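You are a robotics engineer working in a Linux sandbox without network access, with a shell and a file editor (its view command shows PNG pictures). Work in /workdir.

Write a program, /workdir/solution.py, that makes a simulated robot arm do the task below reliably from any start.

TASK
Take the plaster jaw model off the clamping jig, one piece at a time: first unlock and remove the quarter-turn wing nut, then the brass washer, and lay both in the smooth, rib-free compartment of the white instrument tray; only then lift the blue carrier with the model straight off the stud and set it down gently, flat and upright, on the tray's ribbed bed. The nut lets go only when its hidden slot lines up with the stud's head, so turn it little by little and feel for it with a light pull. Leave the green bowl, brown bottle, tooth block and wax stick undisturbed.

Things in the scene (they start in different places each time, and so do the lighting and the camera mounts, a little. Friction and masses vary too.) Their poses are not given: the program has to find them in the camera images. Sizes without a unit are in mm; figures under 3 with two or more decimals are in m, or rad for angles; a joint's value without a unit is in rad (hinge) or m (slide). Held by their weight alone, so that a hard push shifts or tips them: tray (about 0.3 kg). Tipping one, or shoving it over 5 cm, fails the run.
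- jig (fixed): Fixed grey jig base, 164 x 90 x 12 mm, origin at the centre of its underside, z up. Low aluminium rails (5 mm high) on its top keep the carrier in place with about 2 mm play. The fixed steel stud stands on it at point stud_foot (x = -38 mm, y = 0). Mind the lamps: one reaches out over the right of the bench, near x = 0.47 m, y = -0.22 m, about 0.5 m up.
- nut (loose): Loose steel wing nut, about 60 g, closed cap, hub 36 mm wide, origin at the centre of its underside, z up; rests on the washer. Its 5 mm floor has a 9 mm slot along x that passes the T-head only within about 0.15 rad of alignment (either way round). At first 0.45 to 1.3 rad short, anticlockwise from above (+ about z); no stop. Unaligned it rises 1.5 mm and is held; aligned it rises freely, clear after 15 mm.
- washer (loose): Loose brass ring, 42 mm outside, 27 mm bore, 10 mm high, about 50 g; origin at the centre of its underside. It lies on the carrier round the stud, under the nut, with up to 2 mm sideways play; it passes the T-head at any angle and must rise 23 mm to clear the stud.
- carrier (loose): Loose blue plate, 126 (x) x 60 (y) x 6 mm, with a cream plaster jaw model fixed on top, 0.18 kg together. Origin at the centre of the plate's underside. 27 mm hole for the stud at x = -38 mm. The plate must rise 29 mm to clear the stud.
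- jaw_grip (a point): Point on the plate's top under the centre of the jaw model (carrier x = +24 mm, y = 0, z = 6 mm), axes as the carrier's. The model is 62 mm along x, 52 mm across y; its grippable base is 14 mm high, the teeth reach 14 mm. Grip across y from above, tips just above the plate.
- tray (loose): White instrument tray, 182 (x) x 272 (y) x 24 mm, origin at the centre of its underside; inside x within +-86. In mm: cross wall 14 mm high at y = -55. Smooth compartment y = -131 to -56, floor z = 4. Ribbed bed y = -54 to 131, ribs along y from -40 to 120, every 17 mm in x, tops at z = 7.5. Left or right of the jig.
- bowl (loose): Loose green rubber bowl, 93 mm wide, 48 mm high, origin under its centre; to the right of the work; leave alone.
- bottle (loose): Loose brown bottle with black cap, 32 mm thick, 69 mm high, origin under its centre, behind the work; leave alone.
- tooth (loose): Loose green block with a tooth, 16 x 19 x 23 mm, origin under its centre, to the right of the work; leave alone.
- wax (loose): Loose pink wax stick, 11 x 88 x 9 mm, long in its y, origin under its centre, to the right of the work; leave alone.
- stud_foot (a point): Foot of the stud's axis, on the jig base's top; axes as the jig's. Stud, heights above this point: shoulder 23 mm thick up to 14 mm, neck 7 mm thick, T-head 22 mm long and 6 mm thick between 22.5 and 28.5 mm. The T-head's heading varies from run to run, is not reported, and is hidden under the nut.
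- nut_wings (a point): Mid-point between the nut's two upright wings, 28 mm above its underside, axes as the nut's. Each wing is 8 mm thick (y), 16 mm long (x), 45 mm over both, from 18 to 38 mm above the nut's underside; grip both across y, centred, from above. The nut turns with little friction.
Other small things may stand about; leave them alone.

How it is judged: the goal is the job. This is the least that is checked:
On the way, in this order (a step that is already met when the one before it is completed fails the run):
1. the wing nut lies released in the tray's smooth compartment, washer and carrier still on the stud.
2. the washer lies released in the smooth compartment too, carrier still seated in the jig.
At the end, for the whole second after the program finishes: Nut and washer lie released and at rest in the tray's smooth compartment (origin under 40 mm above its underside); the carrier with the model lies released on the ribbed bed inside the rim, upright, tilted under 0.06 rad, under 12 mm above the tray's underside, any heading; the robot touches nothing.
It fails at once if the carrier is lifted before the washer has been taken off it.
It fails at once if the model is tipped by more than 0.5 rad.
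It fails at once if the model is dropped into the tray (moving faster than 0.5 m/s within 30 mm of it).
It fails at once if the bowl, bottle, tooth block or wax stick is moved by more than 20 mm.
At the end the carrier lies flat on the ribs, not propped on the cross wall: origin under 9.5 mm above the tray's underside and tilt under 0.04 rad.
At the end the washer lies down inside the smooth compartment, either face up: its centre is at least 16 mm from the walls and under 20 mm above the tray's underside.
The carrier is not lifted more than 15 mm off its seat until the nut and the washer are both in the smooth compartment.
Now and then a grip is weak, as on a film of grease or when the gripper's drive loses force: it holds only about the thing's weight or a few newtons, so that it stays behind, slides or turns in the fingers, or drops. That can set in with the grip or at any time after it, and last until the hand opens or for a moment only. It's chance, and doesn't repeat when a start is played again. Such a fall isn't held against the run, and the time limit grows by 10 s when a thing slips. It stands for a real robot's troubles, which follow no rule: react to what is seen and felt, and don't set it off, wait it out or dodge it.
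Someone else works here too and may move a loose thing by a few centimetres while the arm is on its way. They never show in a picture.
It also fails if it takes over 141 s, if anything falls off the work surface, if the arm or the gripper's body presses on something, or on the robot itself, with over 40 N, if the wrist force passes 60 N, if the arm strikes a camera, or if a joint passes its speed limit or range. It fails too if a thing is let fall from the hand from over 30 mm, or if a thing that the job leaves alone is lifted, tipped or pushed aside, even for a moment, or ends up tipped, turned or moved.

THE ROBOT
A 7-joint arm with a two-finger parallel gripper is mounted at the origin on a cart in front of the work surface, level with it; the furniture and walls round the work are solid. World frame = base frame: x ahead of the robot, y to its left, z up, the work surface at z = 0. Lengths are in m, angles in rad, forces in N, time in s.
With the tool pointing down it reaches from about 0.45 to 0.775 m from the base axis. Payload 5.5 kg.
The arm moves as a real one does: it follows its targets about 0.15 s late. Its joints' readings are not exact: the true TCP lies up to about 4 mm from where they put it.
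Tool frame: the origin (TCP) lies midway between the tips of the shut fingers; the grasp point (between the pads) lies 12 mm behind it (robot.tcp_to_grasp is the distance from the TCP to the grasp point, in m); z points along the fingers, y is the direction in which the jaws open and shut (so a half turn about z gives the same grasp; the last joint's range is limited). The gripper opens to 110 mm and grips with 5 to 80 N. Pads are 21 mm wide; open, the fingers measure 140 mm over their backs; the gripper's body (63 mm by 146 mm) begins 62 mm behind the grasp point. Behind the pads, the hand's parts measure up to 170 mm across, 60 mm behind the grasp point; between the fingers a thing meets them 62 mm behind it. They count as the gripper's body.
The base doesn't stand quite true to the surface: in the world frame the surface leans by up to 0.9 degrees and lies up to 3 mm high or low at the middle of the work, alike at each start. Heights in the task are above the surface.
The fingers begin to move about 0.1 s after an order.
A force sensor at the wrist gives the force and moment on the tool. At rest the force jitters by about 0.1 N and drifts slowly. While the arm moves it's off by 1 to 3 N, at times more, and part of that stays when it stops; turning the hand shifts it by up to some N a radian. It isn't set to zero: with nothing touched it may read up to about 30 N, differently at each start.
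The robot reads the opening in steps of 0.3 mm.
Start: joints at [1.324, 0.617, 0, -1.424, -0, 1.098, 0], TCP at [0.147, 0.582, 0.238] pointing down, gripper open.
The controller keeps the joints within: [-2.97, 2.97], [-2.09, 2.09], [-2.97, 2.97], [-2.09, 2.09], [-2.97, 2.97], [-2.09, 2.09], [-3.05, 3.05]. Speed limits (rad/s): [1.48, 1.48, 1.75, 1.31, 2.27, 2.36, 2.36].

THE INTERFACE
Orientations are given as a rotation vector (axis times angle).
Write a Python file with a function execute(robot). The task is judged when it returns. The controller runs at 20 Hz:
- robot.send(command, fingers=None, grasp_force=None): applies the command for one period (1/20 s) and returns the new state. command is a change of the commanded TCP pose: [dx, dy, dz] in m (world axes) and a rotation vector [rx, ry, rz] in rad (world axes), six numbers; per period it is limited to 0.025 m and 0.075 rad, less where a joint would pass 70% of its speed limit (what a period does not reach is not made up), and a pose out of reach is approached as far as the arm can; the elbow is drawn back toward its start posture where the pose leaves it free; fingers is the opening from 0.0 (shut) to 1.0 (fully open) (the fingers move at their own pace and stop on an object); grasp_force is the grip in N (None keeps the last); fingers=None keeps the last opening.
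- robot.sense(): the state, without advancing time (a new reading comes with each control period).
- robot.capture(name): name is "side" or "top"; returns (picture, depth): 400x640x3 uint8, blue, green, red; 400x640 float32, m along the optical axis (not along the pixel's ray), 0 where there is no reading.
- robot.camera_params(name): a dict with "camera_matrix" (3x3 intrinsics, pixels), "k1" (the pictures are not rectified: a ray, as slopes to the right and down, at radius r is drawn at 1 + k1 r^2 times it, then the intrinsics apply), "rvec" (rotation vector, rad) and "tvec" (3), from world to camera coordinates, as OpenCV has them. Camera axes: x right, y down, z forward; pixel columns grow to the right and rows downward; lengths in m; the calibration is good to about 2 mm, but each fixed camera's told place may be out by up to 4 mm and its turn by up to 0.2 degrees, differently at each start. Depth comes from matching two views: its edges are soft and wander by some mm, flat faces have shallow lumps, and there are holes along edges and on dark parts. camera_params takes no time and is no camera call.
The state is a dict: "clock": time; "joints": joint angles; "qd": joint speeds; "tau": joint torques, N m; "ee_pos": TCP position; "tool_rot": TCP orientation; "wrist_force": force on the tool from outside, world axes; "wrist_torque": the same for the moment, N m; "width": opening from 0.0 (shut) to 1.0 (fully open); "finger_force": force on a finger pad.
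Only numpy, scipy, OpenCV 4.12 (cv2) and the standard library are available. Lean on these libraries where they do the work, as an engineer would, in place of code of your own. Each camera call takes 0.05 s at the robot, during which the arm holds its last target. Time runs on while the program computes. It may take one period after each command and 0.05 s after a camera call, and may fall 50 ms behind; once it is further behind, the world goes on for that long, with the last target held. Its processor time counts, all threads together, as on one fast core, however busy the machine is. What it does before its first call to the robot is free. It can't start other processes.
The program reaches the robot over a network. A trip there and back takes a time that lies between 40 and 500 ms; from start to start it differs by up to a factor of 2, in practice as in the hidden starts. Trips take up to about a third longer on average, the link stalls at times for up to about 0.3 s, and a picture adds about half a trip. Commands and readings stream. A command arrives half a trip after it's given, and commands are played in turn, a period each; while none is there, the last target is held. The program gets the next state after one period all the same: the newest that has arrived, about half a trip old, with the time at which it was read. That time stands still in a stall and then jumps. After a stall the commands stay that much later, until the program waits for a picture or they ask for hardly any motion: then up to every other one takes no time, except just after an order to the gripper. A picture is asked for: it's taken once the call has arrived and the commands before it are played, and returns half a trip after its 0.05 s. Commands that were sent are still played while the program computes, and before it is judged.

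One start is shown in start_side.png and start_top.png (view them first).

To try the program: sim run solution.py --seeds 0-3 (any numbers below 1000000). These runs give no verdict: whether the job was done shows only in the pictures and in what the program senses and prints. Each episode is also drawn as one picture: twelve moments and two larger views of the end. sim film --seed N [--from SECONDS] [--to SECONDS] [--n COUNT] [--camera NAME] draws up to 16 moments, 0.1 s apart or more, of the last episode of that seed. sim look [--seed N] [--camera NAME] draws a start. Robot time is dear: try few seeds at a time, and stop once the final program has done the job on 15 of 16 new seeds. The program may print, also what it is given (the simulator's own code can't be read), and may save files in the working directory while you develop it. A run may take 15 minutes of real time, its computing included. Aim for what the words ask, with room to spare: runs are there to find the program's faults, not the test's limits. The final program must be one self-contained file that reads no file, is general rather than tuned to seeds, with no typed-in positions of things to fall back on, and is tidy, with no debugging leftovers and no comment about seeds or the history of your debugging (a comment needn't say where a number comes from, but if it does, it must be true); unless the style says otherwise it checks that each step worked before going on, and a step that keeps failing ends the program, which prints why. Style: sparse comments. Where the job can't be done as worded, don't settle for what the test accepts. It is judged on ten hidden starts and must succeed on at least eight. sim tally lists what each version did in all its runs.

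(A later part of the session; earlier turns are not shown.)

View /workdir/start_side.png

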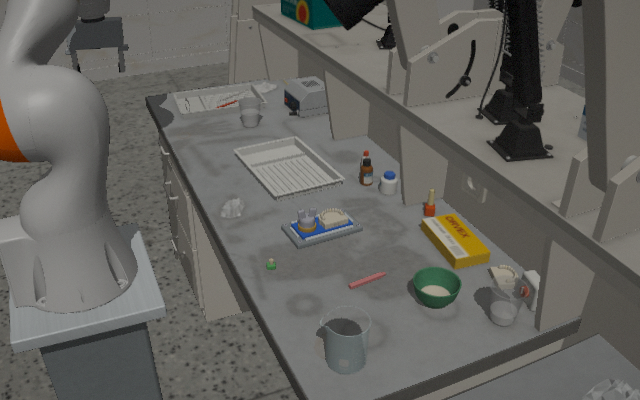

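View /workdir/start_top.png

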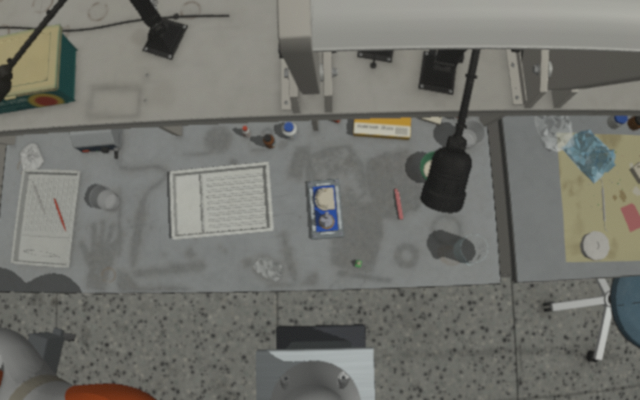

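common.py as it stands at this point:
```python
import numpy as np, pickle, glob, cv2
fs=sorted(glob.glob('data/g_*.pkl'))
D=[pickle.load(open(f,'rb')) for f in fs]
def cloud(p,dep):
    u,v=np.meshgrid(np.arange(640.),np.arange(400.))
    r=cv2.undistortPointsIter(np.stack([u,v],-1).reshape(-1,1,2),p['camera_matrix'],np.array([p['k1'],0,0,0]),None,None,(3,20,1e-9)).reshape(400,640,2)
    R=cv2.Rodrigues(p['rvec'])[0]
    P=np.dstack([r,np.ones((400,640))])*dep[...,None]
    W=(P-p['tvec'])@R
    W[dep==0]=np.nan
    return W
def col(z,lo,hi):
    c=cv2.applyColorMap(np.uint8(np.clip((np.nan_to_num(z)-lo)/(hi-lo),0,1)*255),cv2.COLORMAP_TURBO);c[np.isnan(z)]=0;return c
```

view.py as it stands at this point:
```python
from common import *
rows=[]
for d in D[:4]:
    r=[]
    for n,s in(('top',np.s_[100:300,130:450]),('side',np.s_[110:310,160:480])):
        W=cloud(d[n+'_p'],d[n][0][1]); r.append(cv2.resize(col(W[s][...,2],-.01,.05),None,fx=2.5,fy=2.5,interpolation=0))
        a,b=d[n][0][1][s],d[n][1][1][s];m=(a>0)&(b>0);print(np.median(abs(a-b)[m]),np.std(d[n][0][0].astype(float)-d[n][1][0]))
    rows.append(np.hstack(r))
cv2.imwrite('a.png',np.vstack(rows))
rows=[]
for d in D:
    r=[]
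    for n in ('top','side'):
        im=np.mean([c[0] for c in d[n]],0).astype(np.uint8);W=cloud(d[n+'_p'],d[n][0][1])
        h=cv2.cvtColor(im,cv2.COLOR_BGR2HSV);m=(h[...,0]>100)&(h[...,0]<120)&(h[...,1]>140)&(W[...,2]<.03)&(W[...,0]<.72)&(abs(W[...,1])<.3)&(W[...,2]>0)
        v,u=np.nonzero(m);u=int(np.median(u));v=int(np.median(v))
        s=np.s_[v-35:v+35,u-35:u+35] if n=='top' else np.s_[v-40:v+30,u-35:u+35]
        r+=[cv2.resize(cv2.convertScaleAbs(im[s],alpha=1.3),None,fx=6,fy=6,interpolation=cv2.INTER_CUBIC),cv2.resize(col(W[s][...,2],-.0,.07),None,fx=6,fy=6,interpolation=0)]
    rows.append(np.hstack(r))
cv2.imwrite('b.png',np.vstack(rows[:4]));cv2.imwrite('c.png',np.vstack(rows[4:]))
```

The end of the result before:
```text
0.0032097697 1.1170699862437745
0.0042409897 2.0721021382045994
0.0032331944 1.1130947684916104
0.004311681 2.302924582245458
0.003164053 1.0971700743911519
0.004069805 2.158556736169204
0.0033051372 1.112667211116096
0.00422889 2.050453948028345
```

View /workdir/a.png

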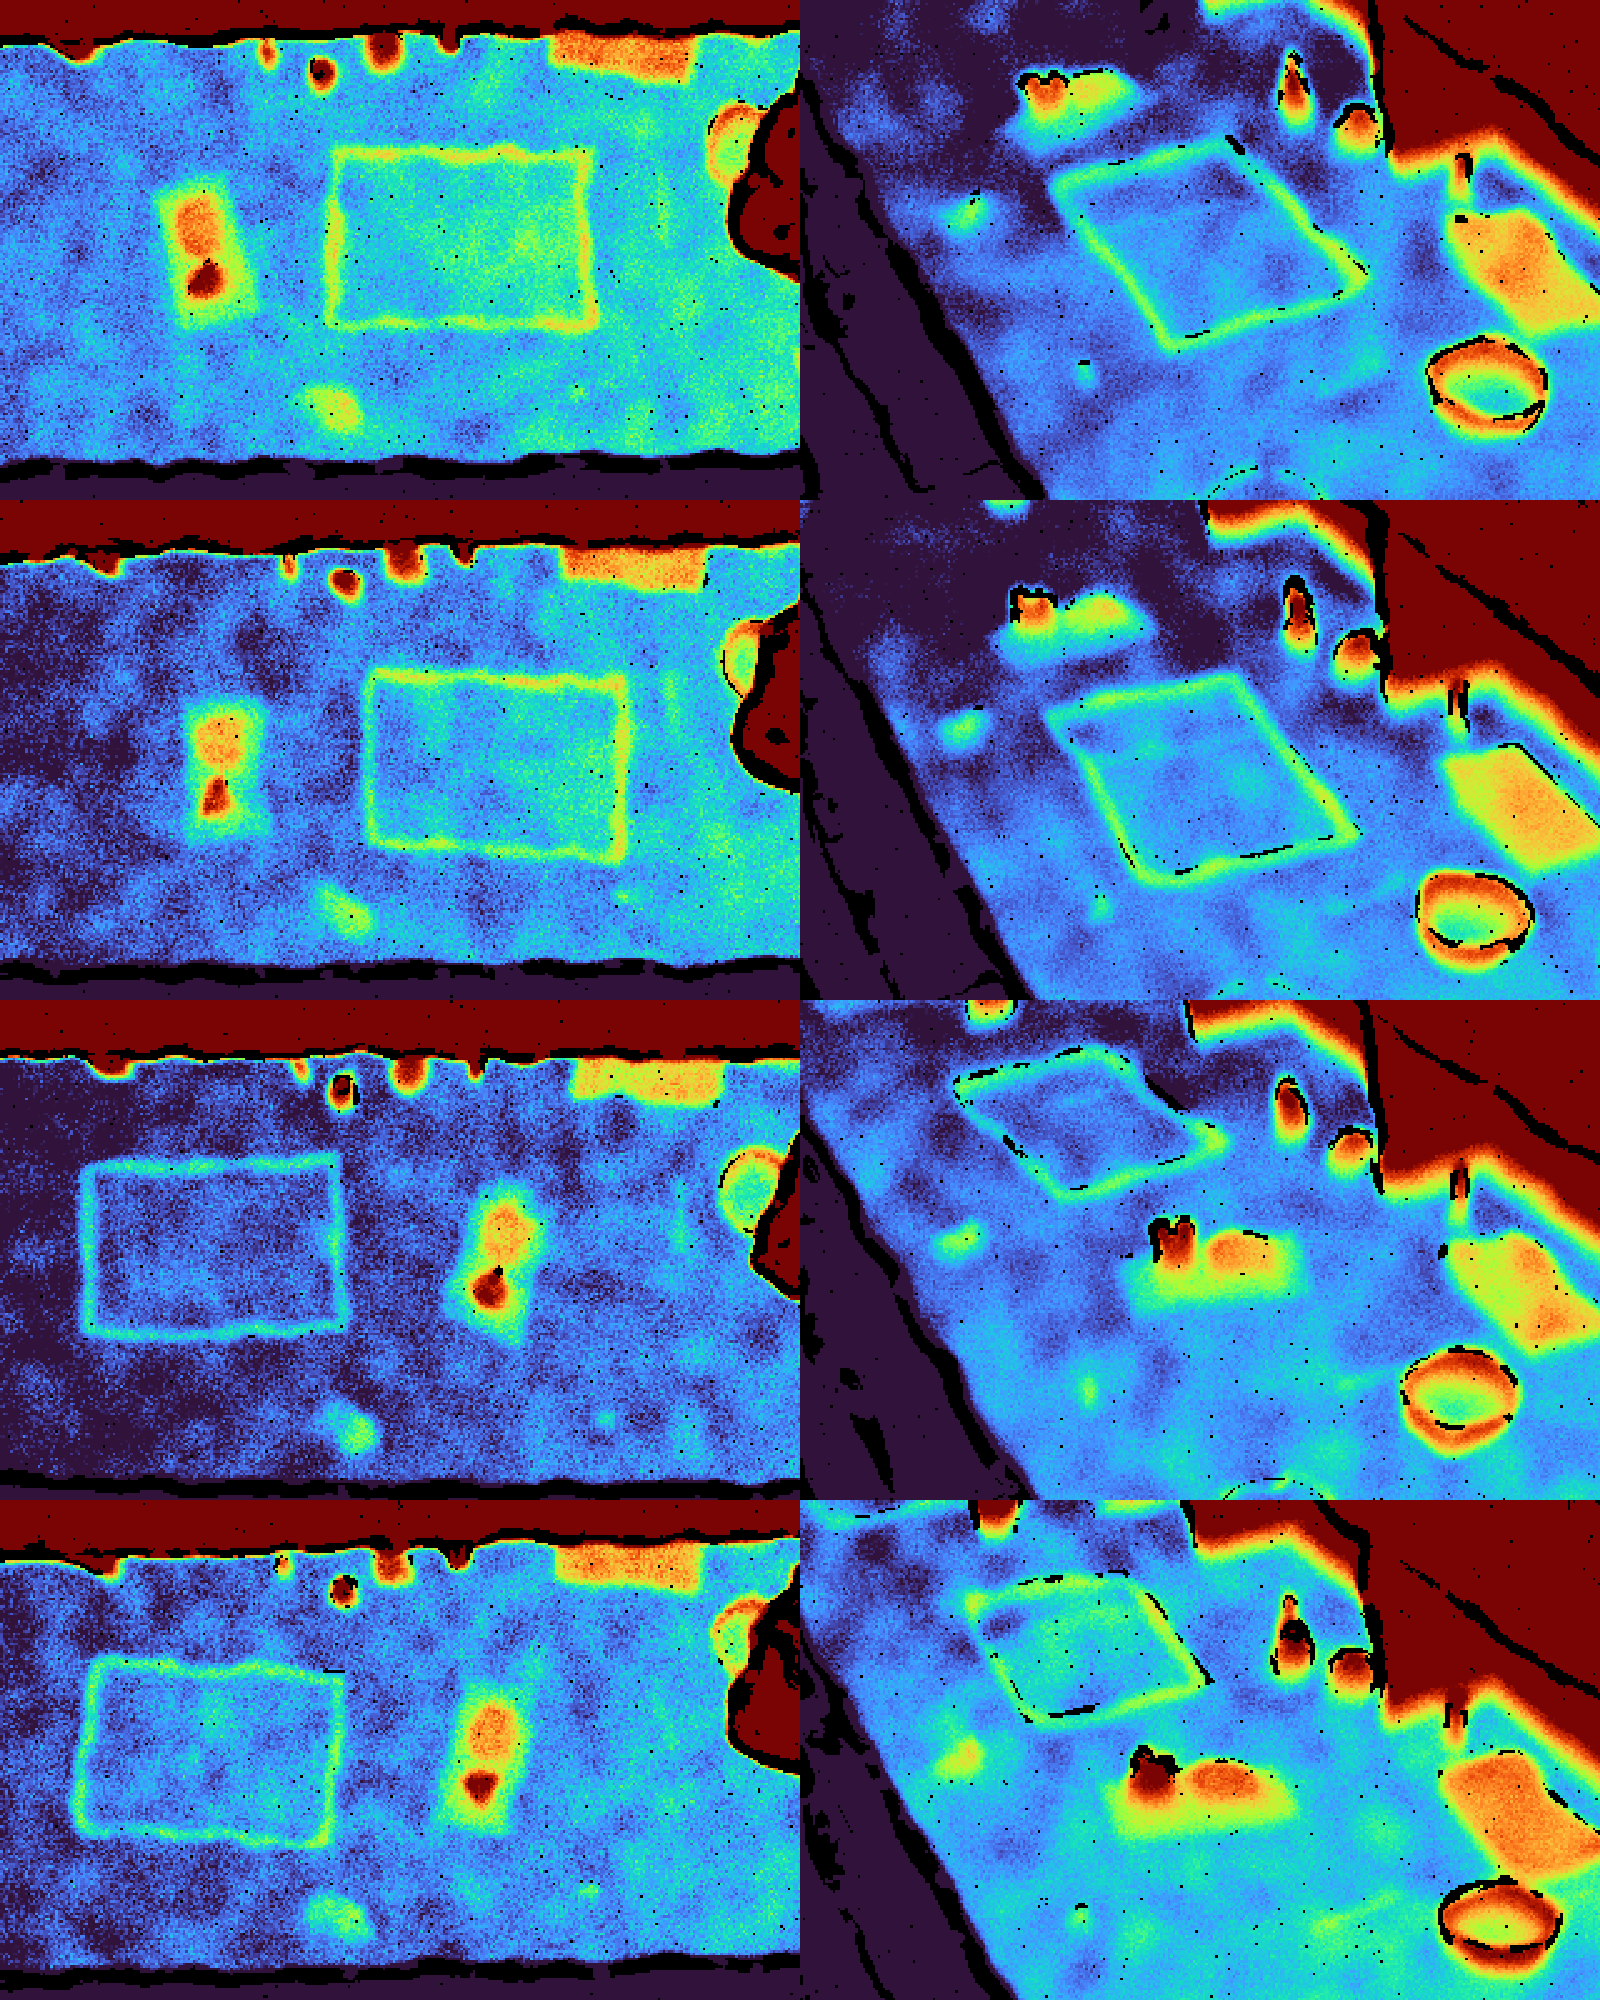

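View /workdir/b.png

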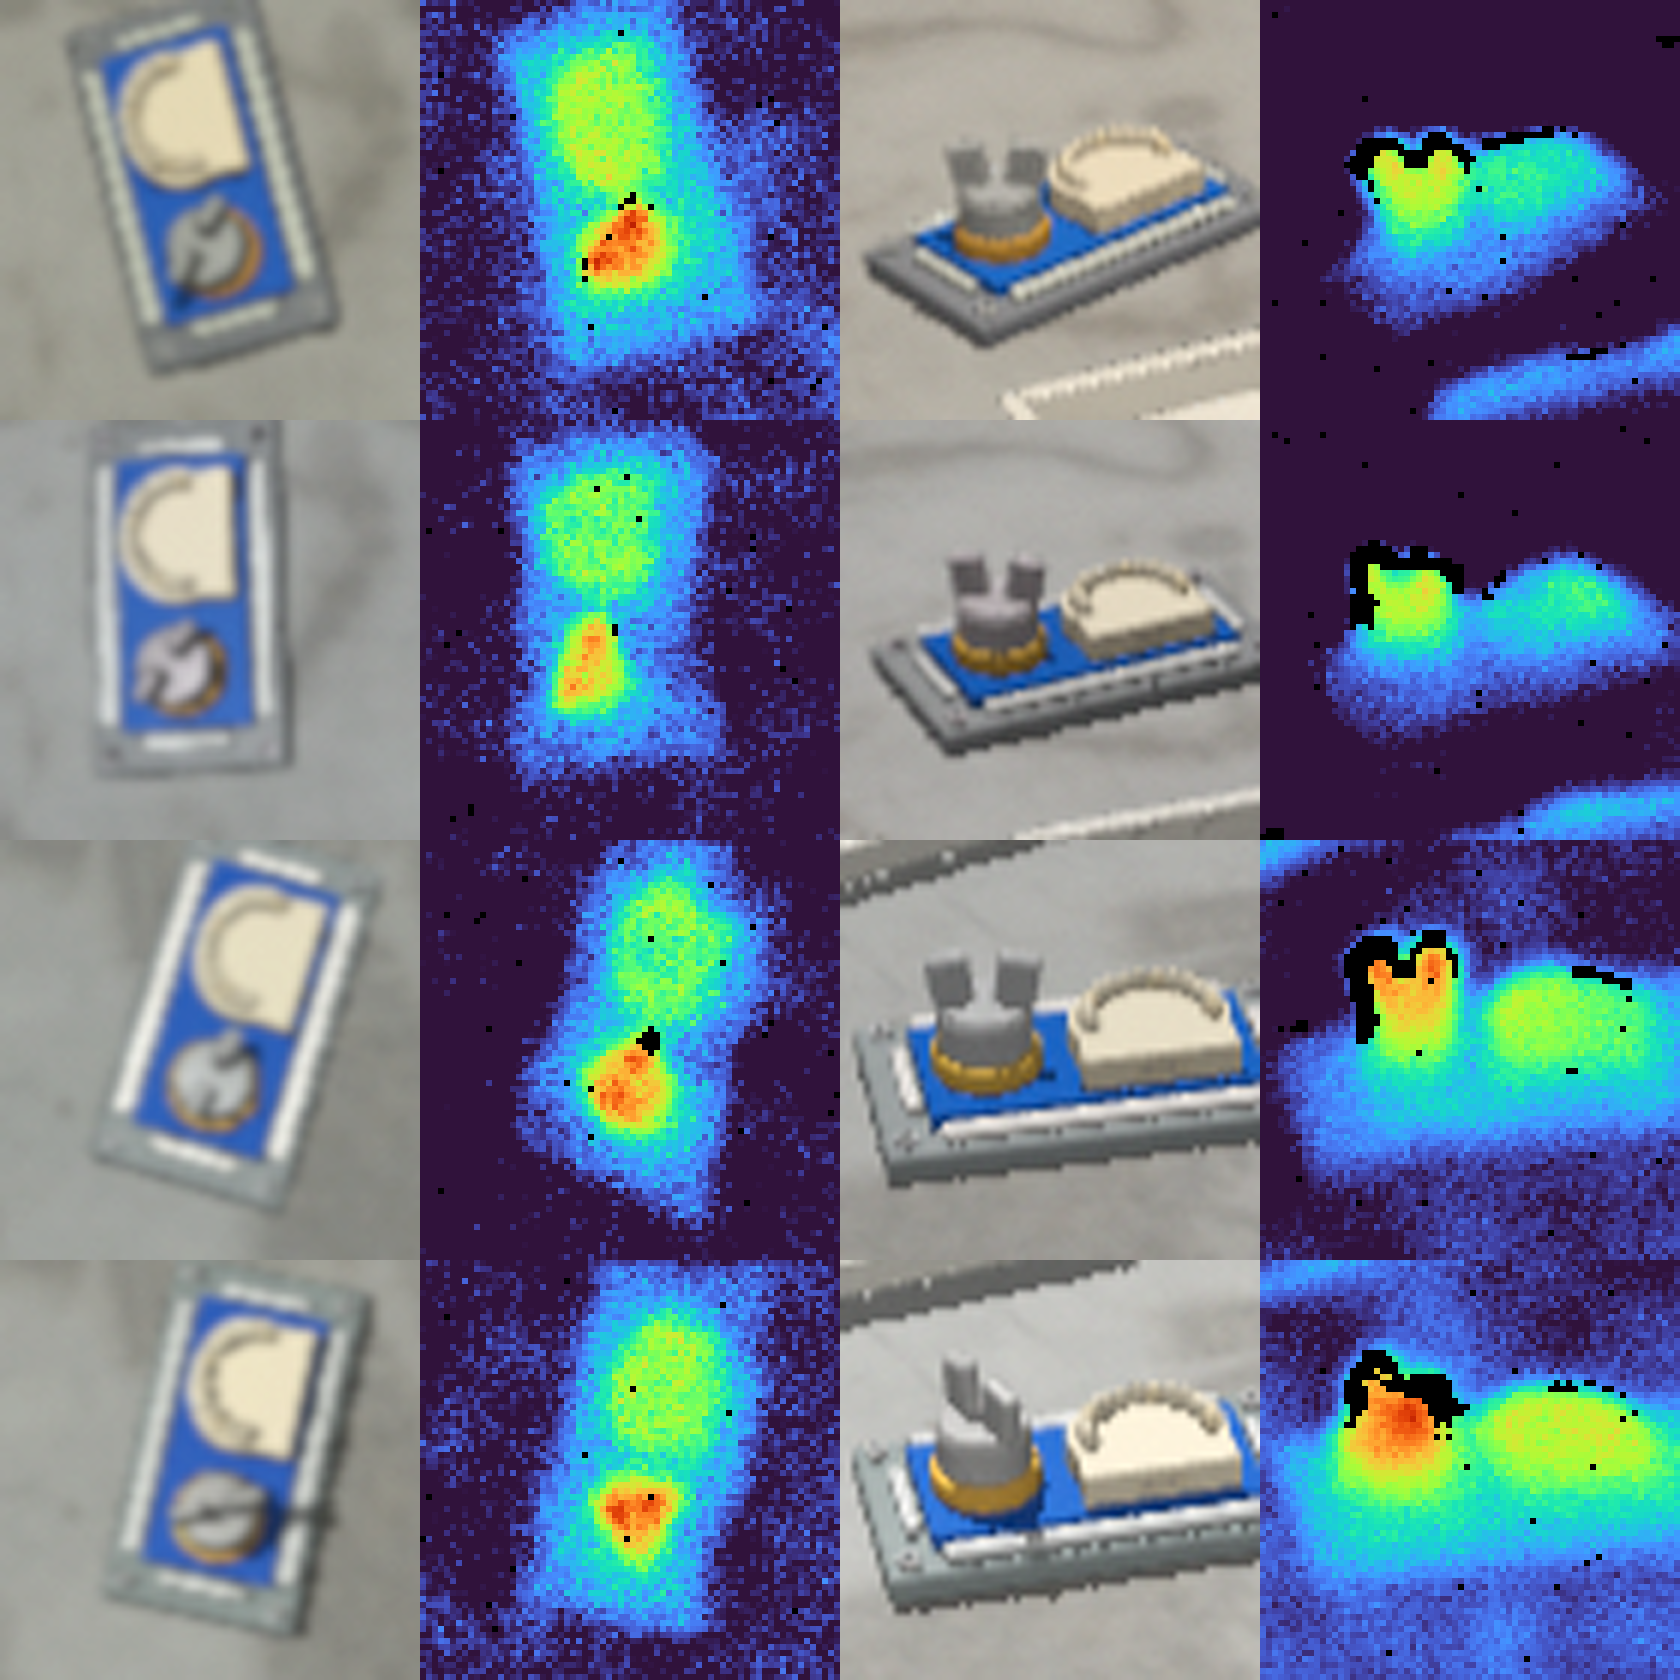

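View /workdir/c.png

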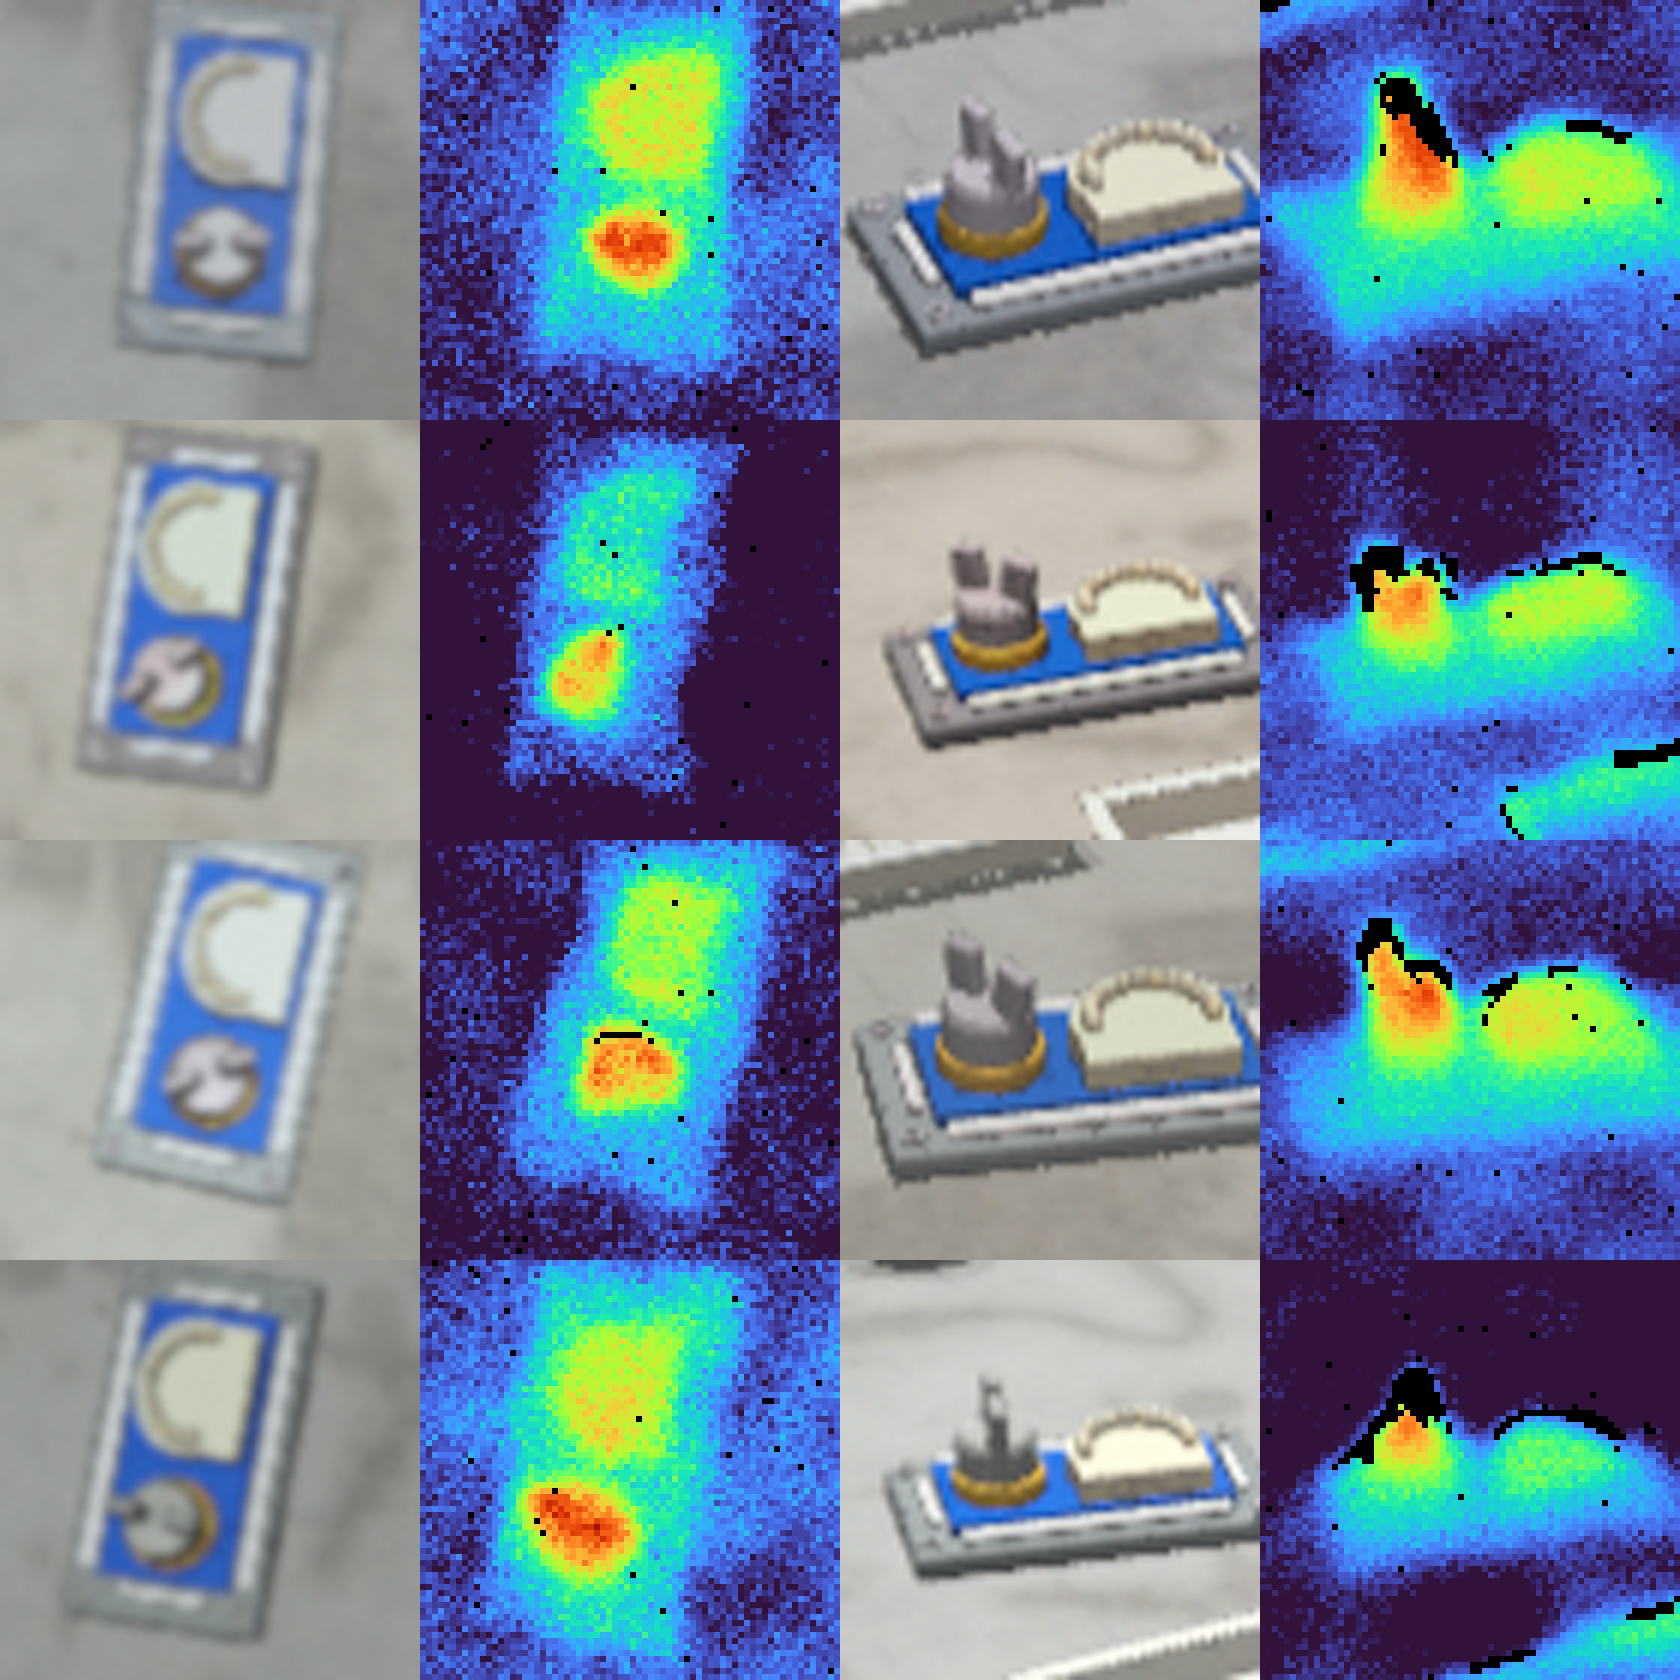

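```bash
cd /workdir; cat > vis.py <<'E'
import cv2
import numpy as np
from scipy import ndimage, optimize
from scipy.spatial.transform import Rotation

MM = 1e-3
AREA = (0.36, 0.76, -0.34, 0.46)  # searched part of the bench: x from, x to, y from, y to
CELL = 2 * MM
GRID = np.stack(np.meshgrid(np.arange(AREA[0], AREA[1], CELL), np.arange(AREA[2], AREA[3], CELL), indexing="ij"), -1)

PLATE_TOP, NUT_SEAT, WING_TOP = 18 * MM, 28 * MM, 66 * MM
STUD = np.array([-38, 0]) * MM
JAW = np.array([24, 0]) * MM


class Failed(Exception):
    pass


def turn(angle):
    c, s = np.cos(angle), np.sin(angle)
    return np.array([[c, -s], [s, c]])


def place(pose, local):
    return np.asarray(local) @ turn(pose[2]).T + pose[:2]


def within(pose, xy):
    return (np.asarray(xy) - pose[:2]) @ turn(pose[2])


def nearest(angle, to, period=np.pi):
    return to + (angle - to + period / 2) % period - period / 2


def at_height(xy, z):
    xy = np.asarray(xy)
    return np.concatenate([xy, np.full(xy.shape[:-1] + (1,), z)], -1)


def rectangle(x0, x1, y0, y1):
    return np.array([[x0, y0], [x1, y0], [x1, y1], [x0, y1]]) * MM


def circle(radius):
    a = np.linspace(0, 2 * np.pi, 24, endpoint=False)
    return radius * MM * np.c_[np.cos(a), np.sin(a)]


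def sample(grid_map, xy):
    index = (np.asarray(xy) - GRID[0, 0]) / CELL
    return ndimage.map_coordinates(grid_map, np.moveaxis(index, -1, 0), order=1)


def blur(image, sigma):
    return cv2.GaussianBlur(np.float32(image), (0, 0), sigma)


class Camera:
    """Maps between pixels and bench coordinates, whose z is the height above the surface."""

    def __init__(self, params):
        self.K, self.k1 = np.array(params["camera_matrix"]), params["k1"]
        self.R, self.t = cv2.Rodrigues(np.array(params["rvec"], float))[0], np.array(params["tvec"], float)
        pixels = np.stack(np.meshgrid(np.arange(640.0), np.arange(400.0)), -1).reshape(-1, 1, 2)
        slopes = cv2.undistortPoints(pixels, self.K, np.array([self.k1, 0, 0, 0])).reshape(400, 640, 2)
        self.rays = np.float32(np.dstack([slopes, np.ones((400, 640))]) @ self.R)
        self.origin = -self.R.T @ self.t
        self.plane = np.zeros(3)
        self.shift = np.zeros(2)

    def points(self, depth):
        p = self.origin + self.rays * np.where(depth > 0, depth, np.nan)[..., None]
        p[..., 2] -= p[..., :2] @ self.plane[:2] + self.plane[2]
        p[..., :2] += self.shift
        return p

    def level(self, depth):
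        p = self.points(depth)[::2, ::2].reshape(-1, 3)
        p = p[(p[:, 0] > AREA[0]) & (p[:, 0] < AREA[1]) & (p[:, 1] > AREA[2]) & (p[:, 1] < AREA[3]) & (abs(p[:, 2]) < 0.03)]
        A, keep = at_height(p[:, :2], 1.0), np.ones(len(p), bool)
        for limit in (12, 8, 6, 6, 6):
            self.plane = np.linalg.lstsq(A[keep], p[keep, 2], rcond=None)[0]
            keep = abs(A @ self.plane - p[:, 2]) < limit * MM

    def project(self, points):
        p = np.array(points, float)
        p[..., :2] -= self.shift
        p[..., 2] += p[..., :2] @ self.plane[:2] + self.plane[2]
        c = p @ self.R.T + self.t
        s = c[..., :2] / c[..., 2:]
        s *= 1 + self.k1 * (s ** 2).sum(-1, keepdims=True)
        return s * np.diag(self.K)[:2] + self.K[:2, 2]


class View:
    def __init__(self, camera, picture, depth):
        self.camera, self.picture = camera, picture
        self.points = camera.points(depth)

    def plan(self, z):
        """The picture drawn on the grid, true to scale for things at height z."""
        return cv2.remap(self.picture, np.float32(self.camera.project(at_height(GRID, z))), None, cv2.INTER_LINEAR)

    def height_sums(self):
        p = self.points[abs(self.points[..., 2] - 0.025) < 0.05]
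        index = np.rint((p[:, :2] - GRID[0, 0]) / CELL).astype(int)
        ok = ((index >= 0) & (index < GRID.shape[:2])).all(1)
        flat, size = np.ravel_multi_index(index[ok].T, GRID.shape[:2]), GRID[..., 0].size
        return np.array([np.bincount(flat, w, size).reshape(GRID.shape[:2]) for w in (p[ok, 2], None)])


def height_map(views, sigma=1.5):
    total, count = (blur(m, sigma) for m in sum(v.height_sums() for v in views))
    return np.where(count > 0.08, total / np.maximum(count, 0.08), np.nan)


def rim_points():
    u, v = np.linspace(-88.5, 88.5, 36), np.linspace(-133.5, 133.5, 54)
    sides = [np.c_[u, np.full(36, s * 133.5)] for s in (-1, 1)] + [np.c_[np.full(54, s * 88.5), v] for s in (-1, 1)]
    return np.vstack(sides) * MM


def find_tray(views, headings):
    """Pose of the tray's rim in the height map, and the mean height of that ridge."""
    ridge = np.clip(np.nan_to_num(height_map(views) - height_map(views, 6)), -6 * MM, 8 * MM).astype(np.float32)
    rim, best = rim_points(), (-np.inf, None)
    coarse = blur(ridge, 1)[::2, ::2]
    for heading in headings:
        kernel = np.zeros((85, 85), np.float32)
        np.add.at(kernel, tuple(np.rint(rim @ turn(heading).T / (2 * CELL) + 42).astype(int).T), 1)
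        score = cv2.filter2D(coarse, -1, kernel, borderType=cv2.BORDER_CONSTANT)
        i, j = np.unravel_index(score.argmax(), score.shape)
        if score[i, j] > best[0]:
            best = score[i, j], np.r_[GRID[2 * i, 2 * j], heading]
    simplex = best[1] + np.vstack([np.zeros(3), np.diag([3 * MM, 3 * MM, 0.02])])
    fit = optimize.minimize(lambda p: -sample(ridge, place(p, rim)).mean(), best[1], method="Nelder-Mead",
                            options={"initial_simplex": simplex, "xatol": 2e-4})
    return fit.x, -fit.fun


def orient_tray(top, pose):
    """Turn the pose so that the plain-looking end is the smooth compartment."""
    grey = top.plan(6 * MM).mean(2)
    texture = abs(blur(grey, 0.5) - blur(grey, 2.5))
    patch = np.stack(np.meshgrid(np.linspace(-65, 65, 40), np.linspace(-112, -75, 12)), -1) * MM
    near, far = (np.median(sample(texture, place(pose, s * patch))) for s in (1, -1))
    return pose if near < far else pose + [0, 0, np.pi]


def blueness(picture):
    b, g, r = np.moveaxis(np.float32(picture), -1, 0)
    return (b - r) / (b + r + 20)


def find_carrier(top, z):
    """Pose of the blue plate, whose top is at height z."""
    plan = top.plan(z)
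    blue = blueness(plan)
    blue -= np.median(blue)
    mask = blue > 0.22
    labels, count = ndimage.label(ndimage.binary_dilation(mask, iterations=5))
    blobs = [np.float32(GRID[mask & (labels == i + 1)]) for i in range(count)]
    ...
E
cat > view.py <<'E'
from common import D
from vis import *
import time
rows=[]
for d in D:
    V={}
    for n in('top','side'):
        c=Camera(d[n+'_p']);c.level(d[n][0][1]);V[n]=[View(c,*k) for k in d[n]]
        t=time.process_time();r=[find_tray([v],np.arange(-np.pi/2,np.pi/2,.05)) for v in V[n]]
        print(n,np.round([c.plane[0],c.plane[1],c.plane@[.58,.05,1]],4),[ (np.round(p*1000,0).tolist(),round(s*1000,1)) for p,s in r],round((time.process_time()-t)/3,2))
        if n=='top':tr=orient_tray(V[n][0],r[0][0]);print(tr)
    im=V['top'][0].plan(.024).copy();im=cv2.resize(im,None,fx=2,fy=2)
    for q in (place(tr,rectangle(-91,91,-136,136)),place(tr,rectangle(-86,86,-131,-55))):
        cv2.polylines(im,[np.int32(np.rint(((q-GRID[0,0])/CELL)[:,::-1]*2+.5))],True,(0,0,255))
    b=blueness(V['top'][0].plan(.018));b-=np.median(b)
    rows.append(np.hstack([im,cv2.resize(cv2.applyColorMap(np.uint8(np.clip(b*400,0,255)),cv2.COLORMAP_TURBO),None,fx=2,fy=2)]))
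cv2.imwrite('a.png',np.vstack(rows[2:7]))
E
python3 view.py
```

View /workdir/a.png

```text
top [-0.0025 -0.0135  0.005 ] [([548.0, -21.0, -11.0], np.float64(4.8)), ([549.0, -22.0, -25.0], np.float64(4.9)), ([548.0, -20.0, -23.0], np.float64(5.1))] 0.1
[ 0.54832924 -0.02098564  3.13042006]
side [ 0.0037 -0.0183 -0.0028] [([561.0, -15.0, -23.0], np.float64(4.6)), ([560.0, -15.0, -29.0], np.float64(4.4)), ([557.0, -15.0, -11.0], np.float64(4.2))] 0.1
top [-0.003  -0.0191  0.0008] [([535.0, -53.0, -53.0], np.float64(3.7)), ([534.0, -53.0, -72.0], np.float64(3.2)), ([534.0, -51.0, -45.0], np.float64(3.6))] 0.11
[ 0.53480586 -0.05256667  3.08884701]
side [ 0.0025 -0.0194 -0.0031] [([542.0, -37.0, -74.0], np.float64(4.4)), ([542.0, -38.0, -79.0], np.float64(4.9)), ([541.0, -39.0, -57.0], np.float64(4.4))] 0.11
top [ 0.0012 -0.0115 -0.0039] [([570.0, 270.0, 42.0], np.float64(3.7)), ([569.0, 269.0, 53.0], np.float64(3.5)), ([570.0, 269.0, 72.0], np.float64(3.6))] 0.11
[0.56992866 0.2703097  3.18356456]
side [ 0.0007 -0.0102  0.0001] [([565.0, 279.0, 77.0], np.float64(3.8)), ([567.0, 280.0, 63.0], np.float64(3.8)), ([566.0, 277.0, 45.0], np.float64(3.7))] 0.1
top [ 0.0009 -0.0106  0.0005] [([558.0, 270.0, -123.0], np.float64(2.8)), ([558.0, 260.0, -103.0], np.float64(3.3)), ([558.0, 263.0, -101.0], np.float64(3.0))] 0.1
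[0.55836804 0.26966093 3.01882297]
side [ 0.0021 -0.0083  0.0052] [([558.0, 277.0, -87.0], np.float64(3.3)), ([558.0, 278.0, -89.0], np.float64(3.7)), ([559.0, 276.0, -72.0], np.float64(3.5))] 0.1
top [ 0.004  -0.0122  0.0045] [([570.0, 265.0, 17.0], np.float64(2.7)), ([572.0, 260.0, -30.0], np.float64(3.6)), ([570.0, 261.0, -32.0], np.float64(3.4))] 0.1
[0.56971274 0.2649867  3.15869487]
side [ 0.01   -0.0089  0.0042] [([579.0, 273.0, -40.0], np.float64(3.6)), ([580.0, 273.0, -20.0], np.float64(3.8)), ([578.0, 273.0, -37.0], np.float64(3.7))] 0.1
top [-0.     -0.018  -0.0012] [([561.0, -32.0, -71.0], np.float64(4.7)), ([562.0, -31.0, -65.0], np.float64(4.8)), ([563.0, -33.0, -70.0], np.float64(4.3))] 0.1
[ 0.56108648 -0.03178905  3.07105746]
side [ 0.0058 -0.0094  0.0087] [([562.0, -24.0, -81.0], np.float64(4.5)), ([563.0, -22.0, -86.0], np.float64(4.8)), ([562.0, -23.0, -90.0], np.float64(4.5))] 0.1
top [-0.0077 -0.0127 -0.0004] [([553.0, 250.0, -80.0], np.float64(3.2)), ([553.0, 249.0, -53.0], np.float64(3.1)), ([552.0, 259.0, -87.0], np.float64(3.3))] 0.1
[0.55318322 0.25031736 3.0620105 ]
side [ 0.0069 -0.0084  0.0036] [([557.0, 260.0, -57.0], np.float64(3.4)), ([557.0, 261.0, -74.0], np.float64(3.6)), ([557.0, 260.0, -72.0], np.float64(3.8))] 0.1
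top [ 0.002  -0.0138  0.0108] [([556.0, -28.0, 57.0], np.float64(5.1)), ([556.0, -27.0, 56.0], np.float64(4.8)), ([556.0, -28.0, 60.0], np.float64(4.6))] 0.1
[ 0.55555372 -0.02831864  3.19877444]
side [ 0.0003 -0.0153  0.004 ] [([556.0, -20.0, 61.0], np.float64(4.5)), ([558.0, -20.0, 60.0], np.float64(4.7)), ([558.0, -21.0, 55.0], np.float64(4.5))] 0.1
```

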